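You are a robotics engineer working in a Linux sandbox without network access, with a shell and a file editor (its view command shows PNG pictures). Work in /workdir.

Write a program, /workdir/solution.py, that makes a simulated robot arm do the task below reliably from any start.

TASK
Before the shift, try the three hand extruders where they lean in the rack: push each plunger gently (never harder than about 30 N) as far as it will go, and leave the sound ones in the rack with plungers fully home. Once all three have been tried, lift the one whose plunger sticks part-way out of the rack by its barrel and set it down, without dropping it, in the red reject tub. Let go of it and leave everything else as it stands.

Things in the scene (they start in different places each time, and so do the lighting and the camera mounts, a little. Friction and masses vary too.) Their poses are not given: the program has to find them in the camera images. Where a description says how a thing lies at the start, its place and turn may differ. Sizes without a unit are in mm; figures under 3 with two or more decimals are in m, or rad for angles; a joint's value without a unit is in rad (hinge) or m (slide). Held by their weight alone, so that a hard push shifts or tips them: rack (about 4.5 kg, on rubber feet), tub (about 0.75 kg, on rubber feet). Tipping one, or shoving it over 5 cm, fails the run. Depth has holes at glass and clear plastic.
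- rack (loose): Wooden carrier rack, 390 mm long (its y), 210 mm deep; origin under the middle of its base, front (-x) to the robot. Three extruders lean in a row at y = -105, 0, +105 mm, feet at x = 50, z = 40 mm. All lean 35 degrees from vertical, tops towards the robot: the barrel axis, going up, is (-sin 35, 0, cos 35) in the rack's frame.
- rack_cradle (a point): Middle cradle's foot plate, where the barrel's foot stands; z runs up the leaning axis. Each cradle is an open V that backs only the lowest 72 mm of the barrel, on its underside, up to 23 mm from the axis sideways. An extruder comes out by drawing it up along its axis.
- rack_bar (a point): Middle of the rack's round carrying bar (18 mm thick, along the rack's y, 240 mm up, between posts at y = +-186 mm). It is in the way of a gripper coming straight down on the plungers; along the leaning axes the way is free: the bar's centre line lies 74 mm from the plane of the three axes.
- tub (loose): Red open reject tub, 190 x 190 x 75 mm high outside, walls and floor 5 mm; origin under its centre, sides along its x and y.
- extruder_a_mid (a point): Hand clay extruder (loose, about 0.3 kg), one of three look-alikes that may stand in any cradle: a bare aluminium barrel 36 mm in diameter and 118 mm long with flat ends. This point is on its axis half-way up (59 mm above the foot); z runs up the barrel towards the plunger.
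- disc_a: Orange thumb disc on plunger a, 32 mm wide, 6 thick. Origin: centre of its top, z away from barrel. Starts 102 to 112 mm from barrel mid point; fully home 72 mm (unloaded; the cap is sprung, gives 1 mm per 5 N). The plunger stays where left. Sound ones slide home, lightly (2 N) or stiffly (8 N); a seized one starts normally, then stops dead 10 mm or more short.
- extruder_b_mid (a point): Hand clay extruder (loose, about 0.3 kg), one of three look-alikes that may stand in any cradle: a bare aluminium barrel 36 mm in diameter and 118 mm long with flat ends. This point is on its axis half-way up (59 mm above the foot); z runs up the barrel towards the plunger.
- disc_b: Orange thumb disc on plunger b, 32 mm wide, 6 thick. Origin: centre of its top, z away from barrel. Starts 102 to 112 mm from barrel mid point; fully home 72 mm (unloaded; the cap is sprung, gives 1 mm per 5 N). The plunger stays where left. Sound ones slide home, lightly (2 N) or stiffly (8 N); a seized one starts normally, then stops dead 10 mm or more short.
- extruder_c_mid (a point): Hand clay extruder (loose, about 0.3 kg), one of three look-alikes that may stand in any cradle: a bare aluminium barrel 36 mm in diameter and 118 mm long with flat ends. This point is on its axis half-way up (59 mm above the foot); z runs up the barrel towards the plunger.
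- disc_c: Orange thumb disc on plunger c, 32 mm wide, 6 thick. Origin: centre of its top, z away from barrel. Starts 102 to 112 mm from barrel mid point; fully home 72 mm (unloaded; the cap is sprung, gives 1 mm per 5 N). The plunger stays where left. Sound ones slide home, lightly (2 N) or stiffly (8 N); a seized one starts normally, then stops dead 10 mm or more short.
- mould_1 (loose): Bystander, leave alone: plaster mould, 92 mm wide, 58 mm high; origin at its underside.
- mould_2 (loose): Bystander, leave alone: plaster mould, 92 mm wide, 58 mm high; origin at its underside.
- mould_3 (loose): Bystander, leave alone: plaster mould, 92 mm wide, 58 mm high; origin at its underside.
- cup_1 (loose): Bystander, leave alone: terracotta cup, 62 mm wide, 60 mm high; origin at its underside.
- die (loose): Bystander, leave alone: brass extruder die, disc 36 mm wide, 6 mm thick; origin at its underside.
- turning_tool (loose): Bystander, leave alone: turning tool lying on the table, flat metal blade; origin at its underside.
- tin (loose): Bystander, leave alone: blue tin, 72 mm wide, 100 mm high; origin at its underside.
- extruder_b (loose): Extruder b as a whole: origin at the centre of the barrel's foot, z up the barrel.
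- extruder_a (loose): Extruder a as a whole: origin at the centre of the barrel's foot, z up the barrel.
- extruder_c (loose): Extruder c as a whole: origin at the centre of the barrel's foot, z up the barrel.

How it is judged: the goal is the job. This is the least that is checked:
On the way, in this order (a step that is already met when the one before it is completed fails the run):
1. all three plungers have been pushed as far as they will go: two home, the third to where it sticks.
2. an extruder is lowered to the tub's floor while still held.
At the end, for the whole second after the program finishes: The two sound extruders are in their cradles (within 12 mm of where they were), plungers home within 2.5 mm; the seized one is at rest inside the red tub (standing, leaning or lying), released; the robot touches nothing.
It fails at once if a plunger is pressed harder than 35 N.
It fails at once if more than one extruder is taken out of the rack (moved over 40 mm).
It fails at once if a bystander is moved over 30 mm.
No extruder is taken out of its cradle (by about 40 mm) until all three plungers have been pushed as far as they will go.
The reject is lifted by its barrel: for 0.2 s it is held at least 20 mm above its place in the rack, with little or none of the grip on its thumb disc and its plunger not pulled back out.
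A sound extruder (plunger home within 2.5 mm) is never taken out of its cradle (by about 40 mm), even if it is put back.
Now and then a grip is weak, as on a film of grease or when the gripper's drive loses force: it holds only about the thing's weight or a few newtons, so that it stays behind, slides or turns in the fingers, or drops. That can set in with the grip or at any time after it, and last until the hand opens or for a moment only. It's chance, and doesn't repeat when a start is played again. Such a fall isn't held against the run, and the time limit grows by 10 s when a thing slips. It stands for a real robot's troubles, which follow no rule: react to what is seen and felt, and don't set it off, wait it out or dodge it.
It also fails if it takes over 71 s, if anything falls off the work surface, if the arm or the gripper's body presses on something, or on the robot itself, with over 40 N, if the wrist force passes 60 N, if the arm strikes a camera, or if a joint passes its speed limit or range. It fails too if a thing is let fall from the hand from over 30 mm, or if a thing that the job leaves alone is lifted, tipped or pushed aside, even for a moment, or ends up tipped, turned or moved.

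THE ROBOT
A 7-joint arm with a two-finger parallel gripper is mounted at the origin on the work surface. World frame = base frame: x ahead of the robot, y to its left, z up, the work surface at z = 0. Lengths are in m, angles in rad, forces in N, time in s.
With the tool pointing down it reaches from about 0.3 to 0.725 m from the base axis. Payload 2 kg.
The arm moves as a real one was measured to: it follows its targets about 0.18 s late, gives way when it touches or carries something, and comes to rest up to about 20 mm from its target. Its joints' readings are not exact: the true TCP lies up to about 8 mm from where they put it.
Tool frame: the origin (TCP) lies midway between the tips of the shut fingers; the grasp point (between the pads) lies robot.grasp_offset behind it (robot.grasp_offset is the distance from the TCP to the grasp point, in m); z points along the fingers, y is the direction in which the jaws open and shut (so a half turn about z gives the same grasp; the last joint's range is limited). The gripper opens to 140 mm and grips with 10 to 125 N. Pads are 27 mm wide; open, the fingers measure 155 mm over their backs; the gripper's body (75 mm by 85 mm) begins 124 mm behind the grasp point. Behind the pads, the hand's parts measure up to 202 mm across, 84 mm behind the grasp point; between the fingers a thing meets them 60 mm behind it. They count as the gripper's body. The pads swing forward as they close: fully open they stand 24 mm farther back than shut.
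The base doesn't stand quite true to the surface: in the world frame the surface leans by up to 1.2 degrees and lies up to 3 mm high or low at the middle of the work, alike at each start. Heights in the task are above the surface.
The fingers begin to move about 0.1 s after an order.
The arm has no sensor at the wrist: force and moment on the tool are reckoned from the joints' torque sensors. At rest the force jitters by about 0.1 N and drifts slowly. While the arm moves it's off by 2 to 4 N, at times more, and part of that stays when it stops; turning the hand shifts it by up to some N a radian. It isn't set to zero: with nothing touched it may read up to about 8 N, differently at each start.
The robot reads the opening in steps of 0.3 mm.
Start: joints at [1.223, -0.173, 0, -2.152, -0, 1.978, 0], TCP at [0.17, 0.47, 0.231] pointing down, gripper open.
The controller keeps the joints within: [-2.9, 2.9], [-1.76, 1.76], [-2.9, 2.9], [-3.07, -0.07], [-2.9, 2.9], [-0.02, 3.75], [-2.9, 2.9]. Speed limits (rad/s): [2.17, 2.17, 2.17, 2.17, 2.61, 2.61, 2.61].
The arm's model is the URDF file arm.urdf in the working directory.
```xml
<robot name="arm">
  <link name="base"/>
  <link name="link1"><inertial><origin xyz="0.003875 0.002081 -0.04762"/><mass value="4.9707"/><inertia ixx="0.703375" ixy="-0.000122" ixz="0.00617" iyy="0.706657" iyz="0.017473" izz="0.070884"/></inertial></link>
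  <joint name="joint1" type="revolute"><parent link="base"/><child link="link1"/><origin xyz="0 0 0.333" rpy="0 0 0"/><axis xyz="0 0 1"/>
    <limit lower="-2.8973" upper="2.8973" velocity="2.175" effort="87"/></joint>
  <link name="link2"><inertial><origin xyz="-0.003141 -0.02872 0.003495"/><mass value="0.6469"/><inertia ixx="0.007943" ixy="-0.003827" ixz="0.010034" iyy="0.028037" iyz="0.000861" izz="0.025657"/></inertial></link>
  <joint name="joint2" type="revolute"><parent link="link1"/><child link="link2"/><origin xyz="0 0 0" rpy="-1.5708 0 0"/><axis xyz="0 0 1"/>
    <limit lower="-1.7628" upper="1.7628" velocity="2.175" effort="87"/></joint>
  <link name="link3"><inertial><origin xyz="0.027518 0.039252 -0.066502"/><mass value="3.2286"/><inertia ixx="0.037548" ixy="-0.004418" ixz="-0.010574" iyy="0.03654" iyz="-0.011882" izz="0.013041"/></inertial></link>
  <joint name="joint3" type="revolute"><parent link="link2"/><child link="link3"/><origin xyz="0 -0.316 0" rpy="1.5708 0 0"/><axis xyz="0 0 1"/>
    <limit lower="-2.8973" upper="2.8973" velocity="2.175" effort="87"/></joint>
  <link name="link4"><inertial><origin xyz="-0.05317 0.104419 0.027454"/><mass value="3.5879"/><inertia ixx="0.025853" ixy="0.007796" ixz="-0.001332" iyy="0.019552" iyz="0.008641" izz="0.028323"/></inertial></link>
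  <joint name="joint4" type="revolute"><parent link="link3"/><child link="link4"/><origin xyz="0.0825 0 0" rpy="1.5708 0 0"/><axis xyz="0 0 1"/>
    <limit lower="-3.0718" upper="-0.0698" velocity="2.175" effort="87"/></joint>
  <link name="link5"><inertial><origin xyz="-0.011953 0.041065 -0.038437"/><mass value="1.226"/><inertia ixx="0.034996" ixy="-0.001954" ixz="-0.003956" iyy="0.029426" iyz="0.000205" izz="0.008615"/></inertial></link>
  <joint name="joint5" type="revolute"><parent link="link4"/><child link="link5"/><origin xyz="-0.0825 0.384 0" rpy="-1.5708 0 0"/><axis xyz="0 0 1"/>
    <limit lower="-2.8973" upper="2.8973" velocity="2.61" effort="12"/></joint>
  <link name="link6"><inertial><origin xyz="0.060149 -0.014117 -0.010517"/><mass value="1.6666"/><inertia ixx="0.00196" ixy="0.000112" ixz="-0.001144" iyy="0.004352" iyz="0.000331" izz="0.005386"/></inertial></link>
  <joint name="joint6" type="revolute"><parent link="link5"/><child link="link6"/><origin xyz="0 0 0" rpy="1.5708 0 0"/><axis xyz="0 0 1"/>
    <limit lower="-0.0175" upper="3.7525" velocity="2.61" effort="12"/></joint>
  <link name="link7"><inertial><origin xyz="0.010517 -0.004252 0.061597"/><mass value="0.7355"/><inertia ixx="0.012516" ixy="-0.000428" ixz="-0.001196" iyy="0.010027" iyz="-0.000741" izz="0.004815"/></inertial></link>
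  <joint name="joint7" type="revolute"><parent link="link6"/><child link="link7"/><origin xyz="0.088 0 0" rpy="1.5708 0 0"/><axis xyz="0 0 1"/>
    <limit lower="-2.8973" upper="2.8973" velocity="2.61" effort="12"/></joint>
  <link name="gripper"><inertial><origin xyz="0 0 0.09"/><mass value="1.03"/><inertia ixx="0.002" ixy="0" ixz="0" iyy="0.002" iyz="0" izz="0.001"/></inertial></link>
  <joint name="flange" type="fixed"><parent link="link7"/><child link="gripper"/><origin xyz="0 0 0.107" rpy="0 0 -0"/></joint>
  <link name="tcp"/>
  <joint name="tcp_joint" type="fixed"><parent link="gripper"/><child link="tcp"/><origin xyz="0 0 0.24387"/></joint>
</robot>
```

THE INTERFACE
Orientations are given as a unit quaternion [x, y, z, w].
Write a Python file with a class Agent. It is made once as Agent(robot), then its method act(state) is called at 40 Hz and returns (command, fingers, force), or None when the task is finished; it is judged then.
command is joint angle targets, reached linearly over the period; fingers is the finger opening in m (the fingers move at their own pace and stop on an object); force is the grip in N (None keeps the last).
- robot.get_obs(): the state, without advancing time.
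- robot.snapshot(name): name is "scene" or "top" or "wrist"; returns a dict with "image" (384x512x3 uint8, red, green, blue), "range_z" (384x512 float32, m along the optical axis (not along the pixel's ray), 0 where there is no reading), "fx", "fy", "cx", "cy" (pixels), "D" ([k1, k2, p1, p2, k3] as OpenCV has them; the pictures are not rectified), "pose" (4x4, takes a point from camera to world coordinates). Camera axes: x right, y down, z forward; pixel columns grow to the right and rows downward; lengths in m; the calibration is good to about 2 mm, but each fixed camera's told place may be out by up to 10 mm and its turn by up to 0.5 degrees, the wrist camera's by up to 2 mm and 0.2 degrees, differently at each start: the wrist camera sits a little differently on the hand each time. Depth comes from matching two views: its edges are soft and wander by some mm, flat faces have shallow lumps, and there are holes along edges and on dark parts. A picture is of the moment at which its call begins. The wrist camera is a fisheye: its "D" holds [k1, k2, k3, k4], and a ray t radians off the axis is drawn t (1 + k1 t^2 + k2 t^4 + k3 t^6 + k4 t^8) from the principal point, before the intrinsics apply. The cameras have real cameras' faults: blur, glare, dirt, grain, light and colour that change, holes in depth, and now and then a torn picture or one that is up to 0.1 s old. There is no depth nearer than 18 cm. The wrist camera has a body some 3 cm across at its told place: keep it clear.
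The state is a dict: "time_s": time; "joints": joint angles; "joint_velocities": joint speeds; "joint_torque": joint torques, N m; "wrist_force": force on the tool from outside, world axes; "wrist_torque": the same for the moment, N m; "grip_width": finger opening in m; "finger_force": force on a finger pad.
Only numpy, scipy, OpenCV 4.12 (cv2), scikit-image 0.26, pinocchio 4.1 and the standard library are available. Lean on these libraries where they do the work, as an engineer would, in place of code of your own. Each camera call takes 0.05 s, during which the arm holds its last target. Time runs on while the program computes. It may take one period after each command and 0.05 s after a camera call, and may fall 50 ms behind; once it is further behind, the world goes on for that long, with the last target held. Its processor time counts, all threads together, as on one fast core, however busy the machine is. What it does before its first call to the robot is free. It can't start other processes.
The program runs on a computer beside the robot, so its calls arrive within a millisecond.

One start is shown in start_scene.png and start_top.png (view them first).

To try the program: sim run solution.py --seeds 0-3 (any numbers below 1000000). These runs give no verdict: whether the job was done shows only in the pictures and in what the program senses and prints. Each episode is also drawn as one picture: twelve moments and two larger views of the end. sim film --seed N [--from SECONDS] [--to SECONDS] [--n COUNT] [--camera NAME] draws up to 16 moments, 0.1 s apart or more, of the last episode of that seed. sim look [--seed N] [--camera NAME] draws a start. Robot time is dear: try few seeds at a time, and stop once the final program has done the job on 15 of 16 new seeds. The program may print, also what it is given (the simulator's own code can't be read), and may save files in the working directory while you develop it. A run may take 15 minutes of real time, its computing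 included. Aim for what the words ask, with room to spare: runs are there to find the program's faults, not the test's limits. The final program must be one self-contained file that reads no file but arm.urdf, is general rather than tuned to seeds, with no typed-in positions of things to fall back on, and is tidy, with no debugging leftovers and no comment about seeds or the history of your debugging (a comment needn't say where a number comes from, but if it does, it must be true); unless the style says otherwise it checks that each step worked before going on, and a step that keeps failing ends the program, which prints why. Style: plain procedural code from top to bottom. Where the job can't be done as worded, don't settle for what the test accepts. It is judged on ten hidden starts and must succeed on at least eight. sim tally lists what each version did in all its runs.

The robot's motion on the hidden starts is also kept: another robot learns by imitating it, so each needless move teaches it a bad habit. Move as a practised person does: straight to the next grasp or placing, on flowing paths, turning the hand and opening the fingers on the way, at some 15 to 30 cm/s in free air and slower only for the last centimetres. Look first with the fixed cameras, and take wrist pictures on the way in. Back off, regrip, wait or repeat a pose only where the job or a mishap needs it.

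View /workdir/start_scene.png

View /workdir/start_top.png

```bash
cd /workdir; ls -la; sim --help; sim run --help; sim look --help; sim film --help; nproc; python -V
```

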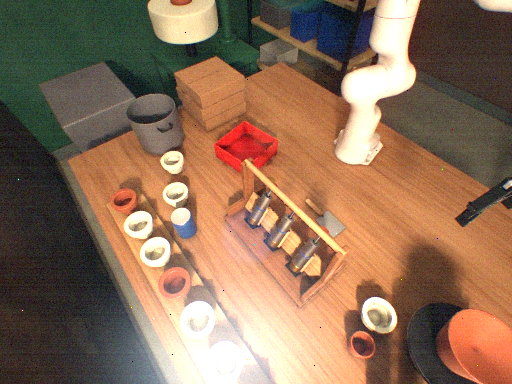

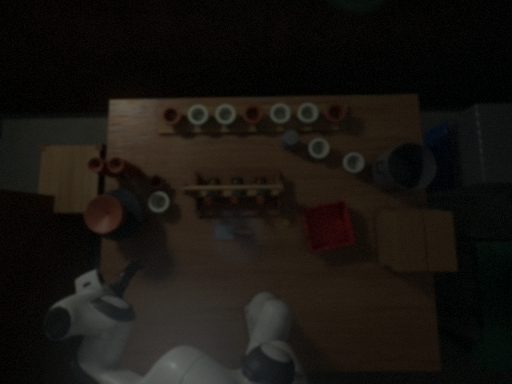

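```text
total 644
drwxr-xr-x  3 agent agent   4096 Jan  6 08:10 .
drwxr-xr-x 23 root  root    4096 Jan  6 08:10 ..
-rw-r--r--  1 agent agent   3564 Jan  1  1970 arm.urdf
drwxr-xr-x  2 agent agent   4096 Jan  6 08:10 pics
-rw-r--r--  1 agent agent 385867 Jan  1  1970 start_scene.png
-rw-r--r--  1 agent agent 250382 Jan  1  1970 start_top.png
usage: sim [-h] {run,look,film,tally} ...

positional arguments:
  {run,look,film,tally}

options:
  -h, --help            show this help message and exit
usage: sim run [-h] [--seeds SEEDS] [--film] program

positional arguments:
  program

options:
  -h, --help     show this help message and exit
  --seeds SEEDS
  --film
usage: sim look [-h] [--seed SEED] [--camera CAMERA]

options:
  -h, --help       show this help message and exit
  --seed SEED
  --camera CAMERA
usage: sim film [-h] [--seed SEED] [--from START] [--to STOP] [--n N]
                [--camera CAMERA]

options:
  -h, --help       show this help message and exit
  --seed SEED
  --from START
  --to STOP
  --n N
  --camera CAMERA
4
Python 3.13.15
```

```bash
cd /workdir; ls pics; sim tally; for s in 1 2; do sim look --seed $s; done; sim look --seed 1 --camera wrist; sim look --seed 1 --camera top; ls pics; python -c "import matplotlib; print(matplotlib.__version__)"; python -c "import cv2,pinocchio,scipy,skimage; print('ok')"; pip list 2>/dev/null
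```

```text
no runs yet
picture: /workdir/pics/look_1.png
picture: /workdir/pics/look_2.png
picture: /workdir/pics/look_3.png
picture: /workdir/pics/look_4.png
look_1.png
look_2.png
look_3.png
look_4.png
ok
Traceback (most recent call last):
  File "<string>", line 1, in <module>
    import matplotlib; print(matplotlib.__version__)
    ^^^^^^^^^^^^^^^^^
ModuleNotFoundError: No module named 'matplotlib'
```

View /workdir/pics/look_1.png

View /workdir/pics/look_2.png

View /workdir/pics/look_3.png

View /workdir/pics/look_4.png

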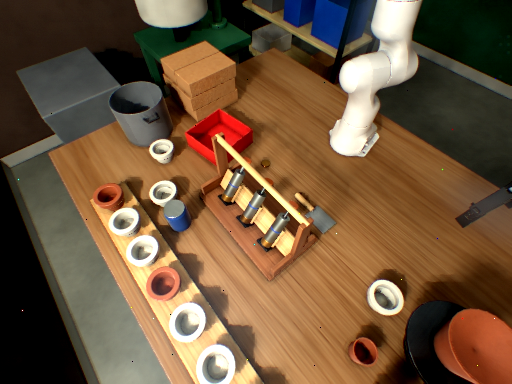

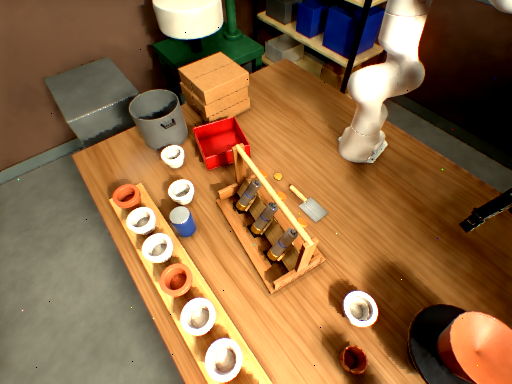

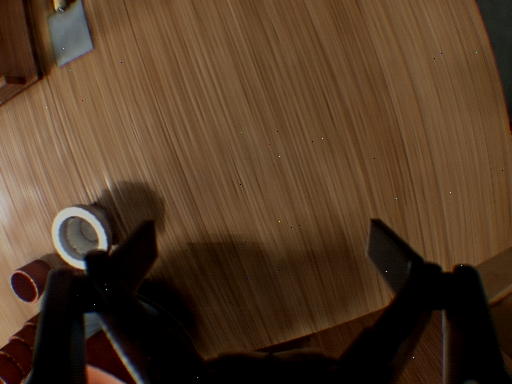

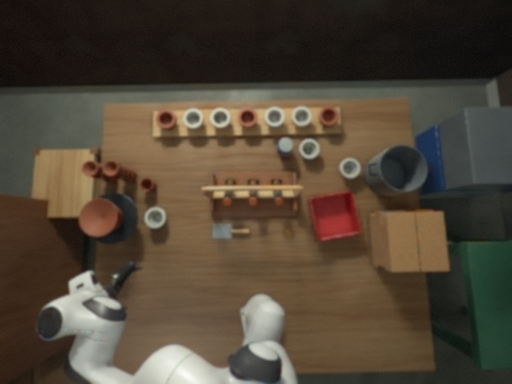

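```bash
cd /workdir; mkdir -p dev data; cat > dev/grab.py <<'E'
import pickle, time, numpy as np
class Agent:
    def __init__(s, robot):
        s.r=robot
    def act(s, st):
        d={'state':st,'off':s.r.grasp_offset}
        for n in ('scene','top','wrist'):
            d[n]=[s.r.snapshot(n) for _ in range(3)]
        pickle.dump(d,open('/workdir/data/g_%d.pkl'%(time.time_ns()//1000000),'wb'))
        print(st, s.r.grasp_offset, [a for a in dir(s.r) if a[0]!='_'])
        for n in ('scene','top','wrist'):
            print(n,{k:(np.round(v,4).tolist()) for k,v in d[n][0].items() if k not in('image','range_z')})
        return None
E
time sim run dev/grab.py --seeds 0-1; ls data pics
```

```text
seed 0: ran (1.75 s)
  peaks (forces smoothed over 0.04 s; joint_speed as a share of its limit): {'wrist_N': 0.05, 'joint_speed': 0.0}
  printed:
    {'time_s': 0.0, 'joints': array([ 1.22298301e+00, -1.67162014e-01,  3.31090875e-05, -2.15152895e+00,
           -6.51930189e-08,  1.97829575e+00,  3.23660787e-05]), 'joint_velocities': array([-0.0023867 , -0.00123943, -0.00206164, -0.00026356,  0.00101404,
            0.00332165,  0.00051242]), 'joint_torque': array([  0.80687331, -29.1456677 ,   0.55430747,  25.43871516,
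             1.12952771,   2.13173801,  -0.18333714]), 'wrist_force': array([ 2.78212304,  2.98009291, -4.84065329]), 'wrist_torque': array([ 0.3751983 , -0.67893722, -0.2032045 ]), 'finger_force': 0.0, 'grip_width': 0.140065} 0.0188 ['MotionError', 'get_obs', 'grasp_offset', 'snapshot']
    scene {'fx': 262.3644, 'fy': 262.3644, 'cx': 255.5, 'cy': 191.5, 'D': [-0.0058, 0.0002, 0.0, 0.0, 0.0], 'pose': [[-0.7976, 0.4998, -0.3376, 0.7939], [0.6028, 0.6779, -0.4208, 0.3566], [0.0185, -0.5392, -0.842, 0.8557], [0.0, 0.0, 0.0, 1.0]]}
    top {'fx': 281.3867, 'fy': 281.3867, 'cx': 259.212, 'cy': 188.0653, 'D': [0.0, 0.0, 0.0, 0.0, 0.0], 'pose': [[-0.0102, -0.993, 0.1179, 0.3955], [-0.9999, 0.0107, 0.004, -0.0149], [-0.0052, -0.1178, -0.993, 1.2921], [0.0, 0.0, 0.0, 1.0]]}
    wrist {'fx': 335.44, 'fy': 335.2, 'cx': 255.5, 'cy': 191.5, 'D': [-0.012, 0.0, 0.0, 0.0], 'pose': [[-0.9403, 0.331, 0.0793, 0.1487], [0.3403, 0.915, 0.2167, 0.395], [-0.0008, 0.2308, -0.973, 0.4518], [0.0, 0.0, 0.0, 1.0]]}
seed 1: ran (1.75 s)
  peaks (forces smoothed over 0.04 s; joint_speed as a share of its limit): {'wrist_N': 0.05, 'joint_speed': 0.0}
  printed:
    {'time_s': 0.0, 'joints': array([ 1.22300383e+00, -1.67142936e-01,  4.07771565e-06, -2.15154967e+00,
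            5.81539733e-06,  1.97835081e+00, -8.78054773e-06]), 'joint_velocities': array([-0.00204674, -0.00037605,  0.00237381,  0.00174763,  0.00130586,
            0.00155699,  0.00117846]), 'joint_torque': array([  0.68729168, -27.03060136,   0.52109269,  26.09815526,
             0.66960241,   3.50317756,  -0.18555586]), 'wrist_force': array([-0.21019846, -4.52875339, -1.29376493]), 'wrist_torque': array([-0.20619441,  0.06290842, -0.20406584]), 'finger_force': 0.0, 'grip_width': 0.140065} 0.0188 ['MotionError', 'get_obs', 'grasp_offset', 'snapshot']
    scene {'fx': 262.3644, 'fy': 262.3644, 'cx': 255.5, 'cy': 191.5, 'D': [-0.0058, 0.0002, 0.0, 0.0, 0.0], 'pose': [[-0.7677, 0.5352, -0.3526, 0.7982], [0.6407, 0.6525, -0.4047, 0.3366], [0.0134, -0.5366, -0.8438, 0.8133], [0.0, 0.0, 0.0, 1.0]]}
    top {'fx': 281.3867, 'fy': 281.3867, 'cx': 259.212, 'cy': 188.0653, 'D': [0.0, 0.0, 0.0, 0.0, 0.0], 'pose': [[-0.0199, -0.9917, 0.1274, 0.3731], [-0.9997, 0.0214, 0.0102, -0.0029], [-0.0128, -0.1271, -0.9918, 1.3102], [0.0, 0.0, 0.0, 1.0]]}
    wrist {'fx': 335.44, 'fy': 335.2, 'cx': 255.5, 'cy': 191.5, 'D': [-0.012, 0.0, 0.0, 0.0], 'pose': [[-0.9403, 0.331, 0.0793, 0.1487], [0.3403, 0.915, 0.2167, 0.395], [-0.0008, 0.2308, -0.973, 0.4518], [0.0, 0.0, 0.0, 1.0]]}
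2 run
data:
g_1799223079802.pkl
g_1799223080812.pkl

pics:
look_1.png
look_2.png
look_3.png
look_4.png

real	0m6.318s
user	0m0.024s
sys	0m0.008s
```

```bash
cd /workdir; sed -i '/print(/d; /^        for n in (.scene.,.top.,.wrist.):$/{x;s/^/x/;/^xx$/{x;d};x}' dev/grab.py; cat dev/grab.py; sim run dev/grab.py --seeds 2-11 | grep -c ran
i=0; for f in $(ls data/g_*.pkl); do mv $f data/s$i.pkl; i=$((i+1)); done; ls data
cat > dev/u.py <<'E'
import pickle, numpy as np, cv2
def load(i): return pickle.load(open(f'/workdir/data/s{i}.pkl','rb'))
def cloud(s,fish=False):
    h,w=s['range_z'].shape
    uv=np.stack(np.meshgrid(np.arange(w),np.arange(h)),-1).astype(np.float64).reshape(-1,1,2)
    K=np.array([[s['fx'],0,s['cx']],[0,s['fy'],s['cy']],[0,0,1]])
    D=np.array(s['D'],float)
    n=(cv2.fisheye.undistortPoints(uv,K,D) if len(D)==4 else cv2.undistortPoints(uv,K,D)).reshape(h,w,2)
    z=s['range_z'][...,None]
    P=np.concatenate([n*z,z],-1)
    T=np.array(s['pose'])
    return P@T[:3,:3].T+T[:3,3], s['range_z']>0
def hmap(P,ok,lo=-0.02,hi=0.28):
    im=cv2.applyColorMap((np.clip((P[...,2]-lo)/(hi-lo),0,1)*255).astype(np.uint8),cv2.COLORMAP_TURBO); im[~ok]=0; return im
E
cat > dev/v1.py <<'E'
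from u import *
rows=[]
for i in range(12):
    d=load(i); s=d['top'][0]
    P,ok=cloud(s)
    a=s['image'][130:270,160:400,::-1]; b=hmap(P,ok)[130:270,160:400]
    rows.append(cv2.resize(np.hstack([a,b]),None,fx=1.8,fy=1.8,interpolation=cv2.INTER_NEAREST))
cv2.imwrite('../pics/a.png',np.hstack([np.vstack(rows[:6]),np.vstack(rows[6:])]))
rows=[]
for i in range(12):
    d=load(i); s=d['scene'][0]
    P,ok=cloud(s)
    a=s['image'][100:320,150:390,::-1]; b=hmap(P,ok)[100:320,150:390]
    rows.append(cv2.resize(np.hstack([a,b]),None,fx=1.4,fy=1.4,interpolation=cv2.INTER_NEAREST))
cv2.imwrite('../pics/b.png',np.hstack([np.vstack(rows[:4]),np.vstack(rows[4:8]),np.vstack(rows[8:])]))
E
cd dev; python v1.py
```

View /workdir/pics/a.png

View /workdir/pics/b.png

```text
import pickle, time, numpy as np
class Agent:
    def __init__(s, robot):
        s.r=robot
    def act(s, st):
        d={'state':st,'off':s.r.grasp_offset}
        for n in ('scene','top','wrist'):
            d[n]=[s.r.snapshot(n) for _ in range(3)]
        pickle.dump(d,open('/workdir/data/g_%d.pkl'%(time.time_ns()//1000000),'wb'))
        return None
10
s0.pkl
s1.pkl
s10.pkl
s11.pkl
s2.pkl
s3.pkl
s4.pkl
s5.pkl
s6.pkl
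s7.pkl
s8.pkl
s9.pkl
```

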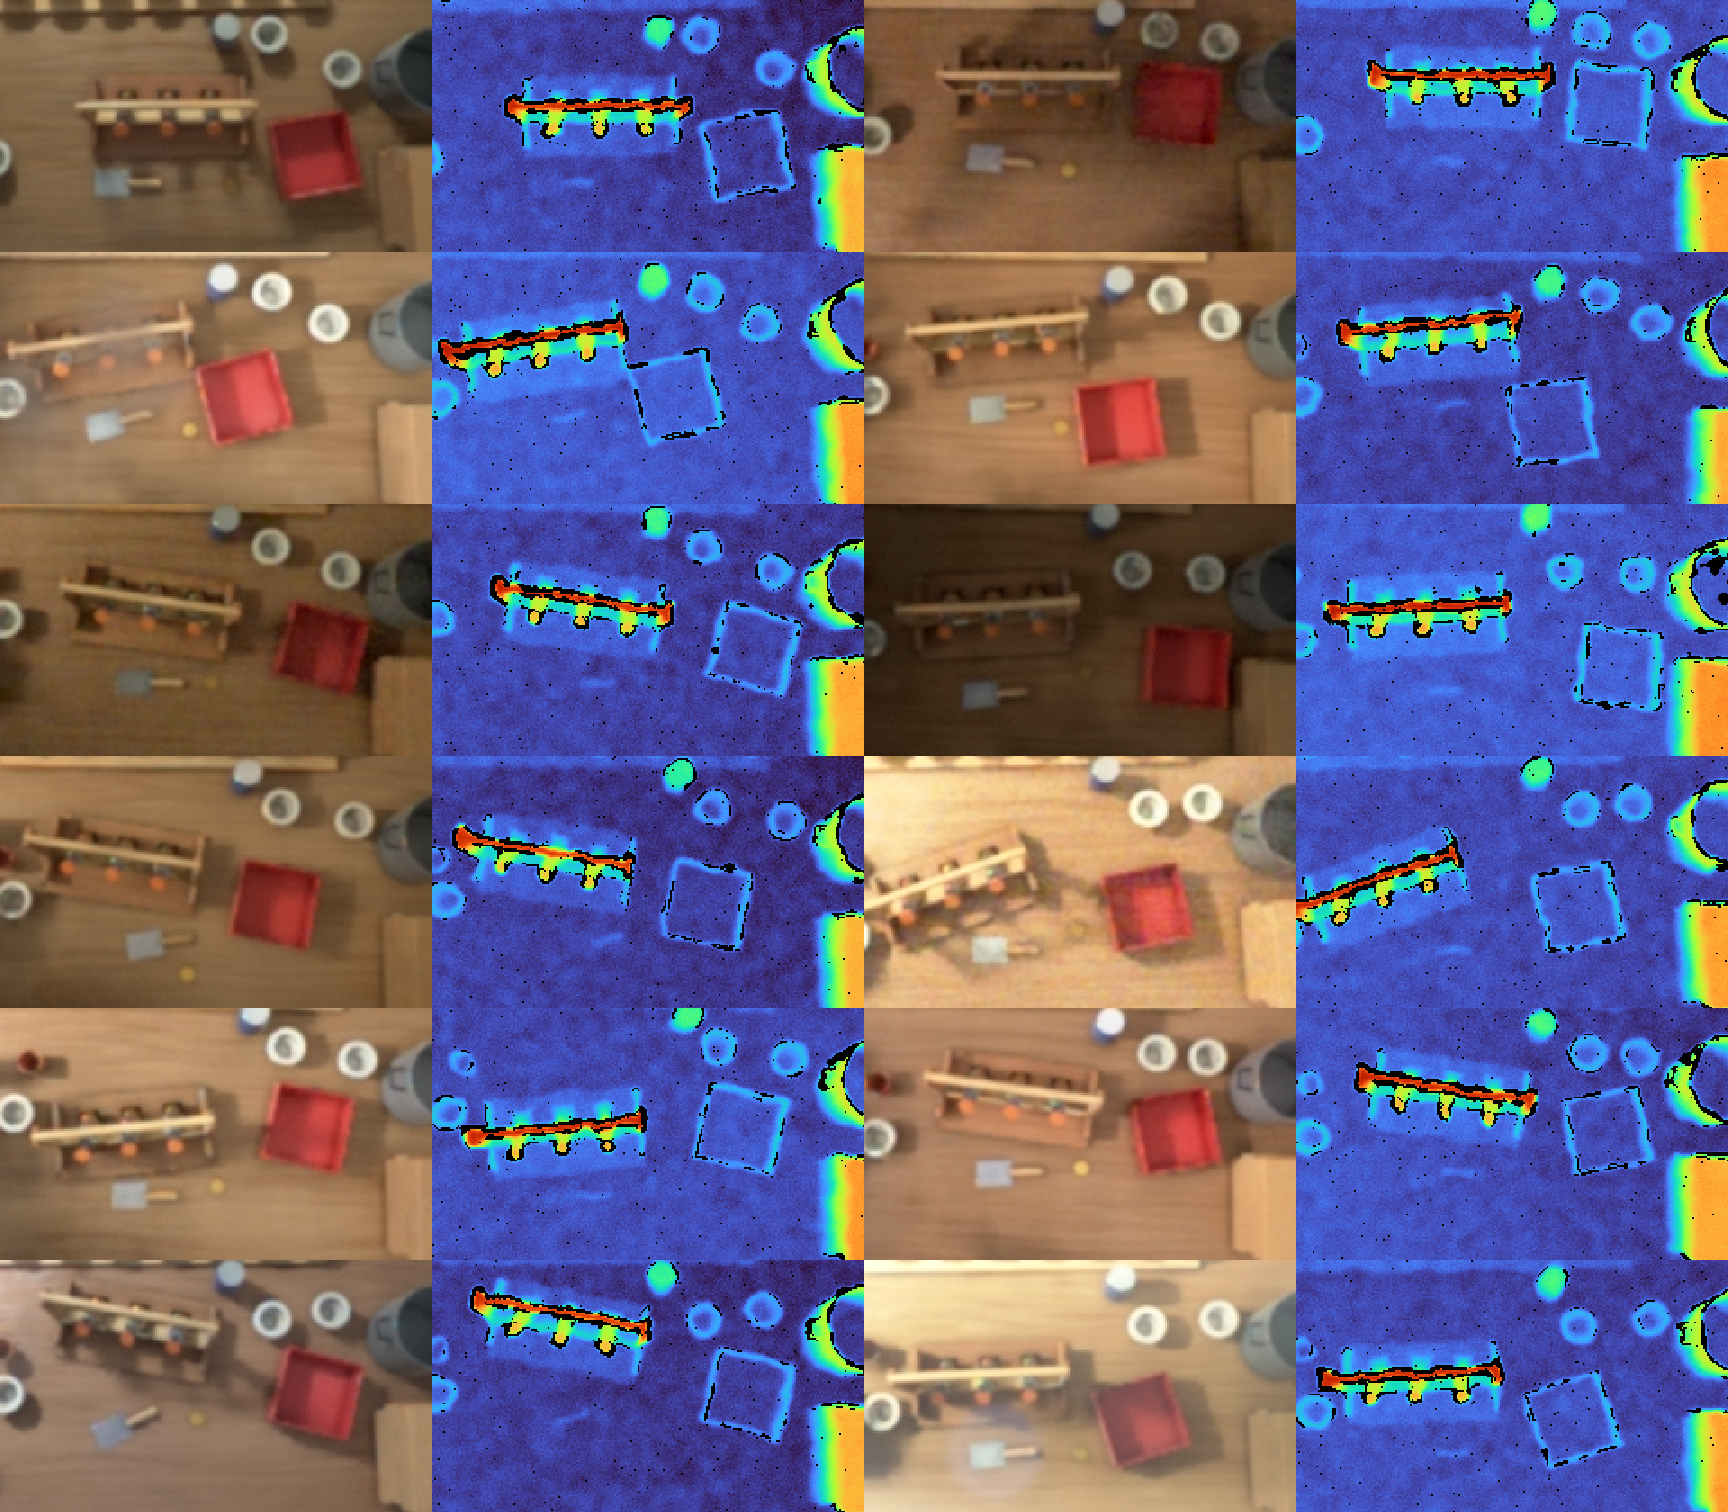

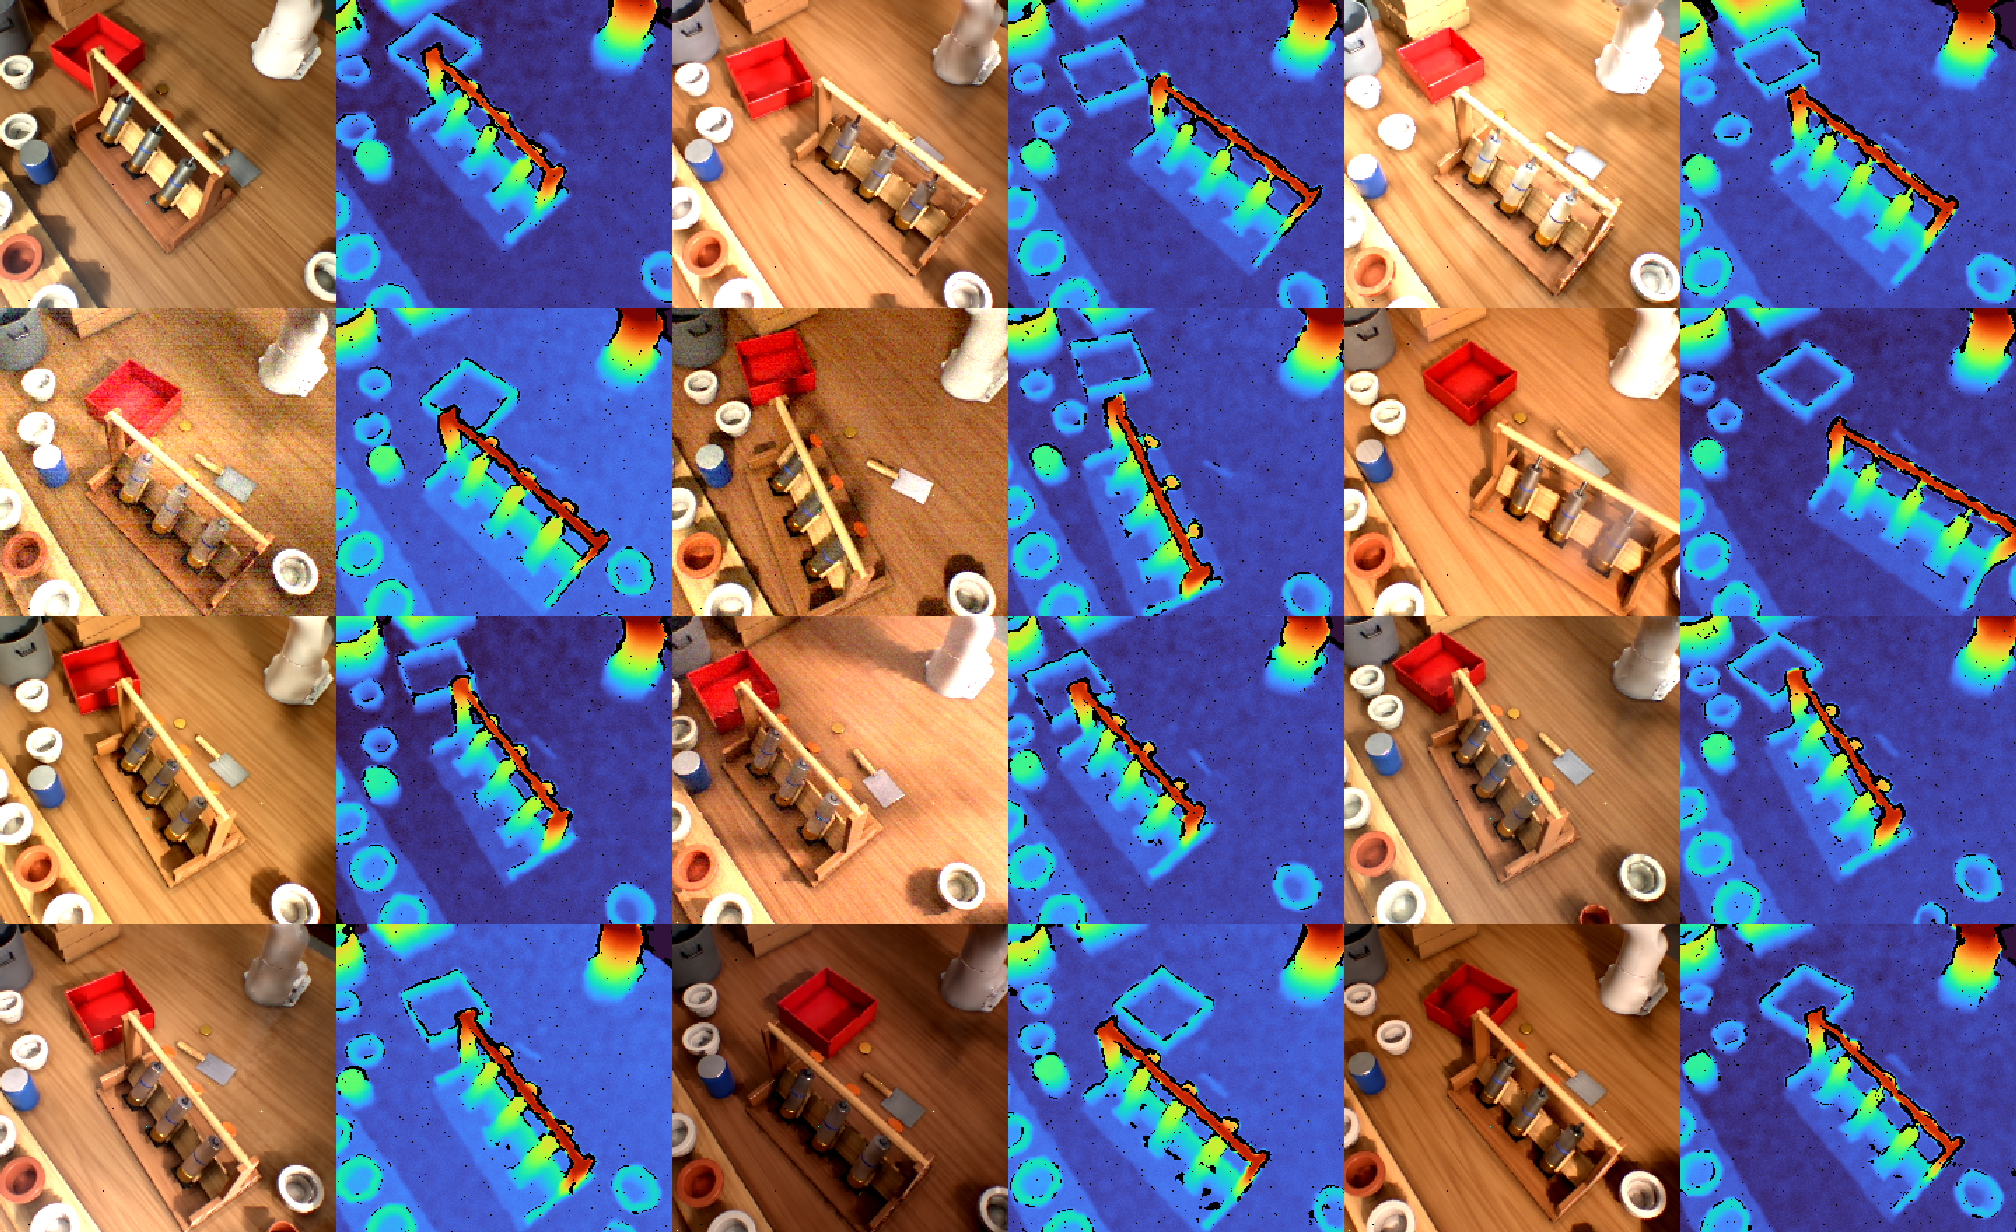

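```bash
cd /workdir/dev; cat > v2.py <<'E'
from u import *
import time, pinocchio as pin
np.set_printoptions(precision=4,suppress=True,linewidth=150)
def plane(P):
    p=P[(abs(P[:,2])<0.03)&(P[:,0]>0.2)&(P[:,0]<0.75)&(abs(P[:,1])<0.45)][::7]
    A=np.c_[p[:,:2]-[0.5,0],np.ones(len(p))]; k=np.ones(len(p),bool)
    for tol in (0.012,0.007,0.005,0.004):
        c=np.linalg.lstsq(A[k],p[k,2],rcond=None)[0]; k=abs(A@c-p[:,2])<tol
    return c
for i in range(12):
    d=load(i)
    for n in ('top','scene'):
        s=d[n][0]; P,ok=cloud(s); rgb=s['image'][ok].astype(float); P=P[ok]
        c=plane(P); h=P[:,2]-(P[:,:2]-[0.5,0])@c[:2]-c[2]
        m=(h>0.22)&(h<0.265)&(P[:,0]>0.2)&(P[:,0]<0.9)&(abs(P[:,1])<0.6)
        p=P[m,:2]; ij=((p-[0.2,-0.6])/0.005).astype(int)
        g=np.zeros((141,241),np.uint8); g[ij[:,0],ij[:,1]]=1
        nl,lab=cv2.connectedComponents(cv2.dilate(g,np.ones((5,5),np.uint8)))
        out=[]
        for l in range(1,nl):
            k=lab[ij[:,0],ij[:,1]]==l; q=p[k]
            if len(q)<50: continue
            mu=q.mean(0); v=np.linalg.svd(q-mu,full_matrices=False)[2]; a=v[0]*np.sign(v[0,1]); t=(q-mu)@a; lo,hi=np.percentile(t,[1,99])
            out.append((mu+a*(lo+hi)/2,round(np.degrees(np.arctan2(-a[0],a[1])),1),round(hi-lo,3),round(((q-mu)@v[1]).std(),4),len(q),np.median(h[m][k]).round(4)))
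        red=(rgb[:,0]>2.2*rgb[:,1])&(h>0.05)&(h<0.09)
        print(i,n,c,*[' '.join(map(str,o)) for o in out])
m=pin.buildModelFromUrdf('../arm.urdf'); dd=m.createData(); f=m.getFrameId('tcp')
for i in range(3):
    d=load(i); pin.framesForwardKinematics(m,dd,d['state']['joints']); T=dd.oMf[f].homogeneous
    print(T); print(np.linalg.inv(T)@d['wrist'][0]['pose'])
E
python v2.py
```

```text
0 top [-0.0074  0.0125 -0.0013] [0.5118 0.0378] -1.1 0.381 0.0041 264 0.2364
0 scene [-0.0043  0.0108 -0.0066] [0.2221 0.4497] 70.9 0.04 0.007 55 0.2545 [0.5224 0.023 ] -1.0 0.382 0.0072 721 0.2442
1 top [-0.0054  0.0081  0.0092] [0.5626 0.1551] 7.7 0.376 0.0051 276 0.2352
1 scene [-0.0116  0.0131  0.0115] [0.2207 0.4461] 85.2 0.039 0.0078 64 0.2514 [0.5537 0.1508] 8.3 0.38 0.0068 814 0.2429
2 top [0.0009 0.0063 0.0005] [0.5448 0.0553] -7.7 0.376 0.005 225 0.2371
2 scene [-0.0046  0.014  -0.0064] [0.2193 0.4488] -70.1 0.035 0.007 71 0.2553 [0.5324 0.0613] -7.9 0.386 0.0071 673 0.2438
3 top [-0.0069  0.0081 -0.0035] [0.539  0.1602] -8.7 0.382 0.0059 251 0.2356
3 scene [-0.0092  0.0065  0.0118] [0.5407 0.1552] -8.4 0.382 0.0068 844 0.2432
4 top [-0.0067  0.0005  0.0041] [0.4664 0.134 ] 7.0 0.369 0.005 248 0.2361
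4 scene [-0.0033  0.003  -0.0016] [0.2198 0.4538] 66.9 0.04 0.0071 71 0.255 [0.468  0.1334] 6.9 0.386 0.0073 692 0.2439
5 top [ 0.0002  0.0054 -0.003 ] [0.6253 0.1034] -10.8 0.37 0.0052 229 0.233
5 scene [-0.0069  0.0021  0.0005] [0.2218 0.4467] 75.9 0.034 0.0072 61 0.2551 [0.6275 0.0988] -10.9 0.383 0.0063 829 0.2458
6 top [ 0.0013 -0.0024  0.0055] [0.5873 0.0191] 0.3 0.377 0.0053 265 0.2347
6 scene [-0.0004  0.0061 -0.0003] [0.5966 0.0215] 0.7 0.391 0.0065 710 0.2453
7 top [0.0033 0.005  0.0006] [0.582  0.1107] 7.3 0.377 0.0053 236 0.2349
7 scene [-0.0099  0.0088  0.0064] [0.2229 0.457 ] 53.6 0.038 0.0072 82 0.255 [0.5802 0.1171] 6.3 0.376 0.0066 914 0.2428
8 top [-0.0045  0.0049  0.0106] [0.52   0.1027] 4.1 0.377 0.0042 265 0.2346
8 scene [-0.0005 -0.0002  0.0017] [0.2282 0.4425] -80.5 0.046 0.0055 72 0.2545 [0.5298 0.1029] 4.6 0.383 0.0071 742 0.2429
9 top [-0.0044  0.0053  0.0042] [0.4922 0.2246] 17.7 0.376 0.0049 253 0.2346
9 scene [-0.0028  0.0122 -0.0055] [0.4757 0.2214] 18.4 0.381 0.0077 912 0.2455
10 top [-0.0055  0.0122  0.0045] [0.5515 0.0522] -6.9 0.375 0.0056 279 0.2341
10 scene [ 0.0002  0.0091 -0.0011] [0.5522 0.0567] -6.5 0.395 0.0068 692 0.2451
11 top [-0.0101  0.0064  0.0034] [0.4902 0.1502] 2.9 0.379 0.0056 246 0.2347
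11 scene [-0.0102  0.0043 -0.0044] [0.4965 0.1431] 2.6 0.381 0.0072 727 0.2456
[[ 0.3408  0.9401 -0.0021  0.1702]
 [ 0.9401 -0.3408 -0.0057  0.4695]
 [-0.0061 -0.     -1.      0.2281]
 [ 0.      0.      0.      1.    ]]
[[-0.0005  0.9716  0.2366 -0.0788]
 [-1.     -0.0007  0.0007  0.0052]
 [ 0.0008 -0.2366  0.9716 -0.2232]
 [ 0.      0.      0.      1.    ]]
[[ 0.3408  0.9401 -0.0021  0.1702]
 [ 0.9401 -0.3408 -0.0057  0.4695]
 [-0.0061 -0.     -1.      0.2281]
 [ 0.      0.      0.      1.    ]]
[[-0.0005  0.9716  0.2367 -0.0788]
 [-1.     -0.0007  0.0007  0.0052]
 [ 0.0008 -0.2367  0.9716 -0.2231]
 [ 0.      0.      0.      1.    ]]
[[ 0.3408  0.9401 -0.002   0.1702]
 [ 0.9401 -0.3408 -0.0057  0.4695]
 [-0.006   0.     -1.      0.2281]
 [ 0.      0.      0.      1.    ]]
[[-0.0005  0.9716  0.2366 -0.0788]
 [-1.     -0.0006  0.0007  0.0052]
 [ 0.0008 -0.2366  0.9716 -0.2232]
 [ 0.      0.      0.      1.    ]]
```

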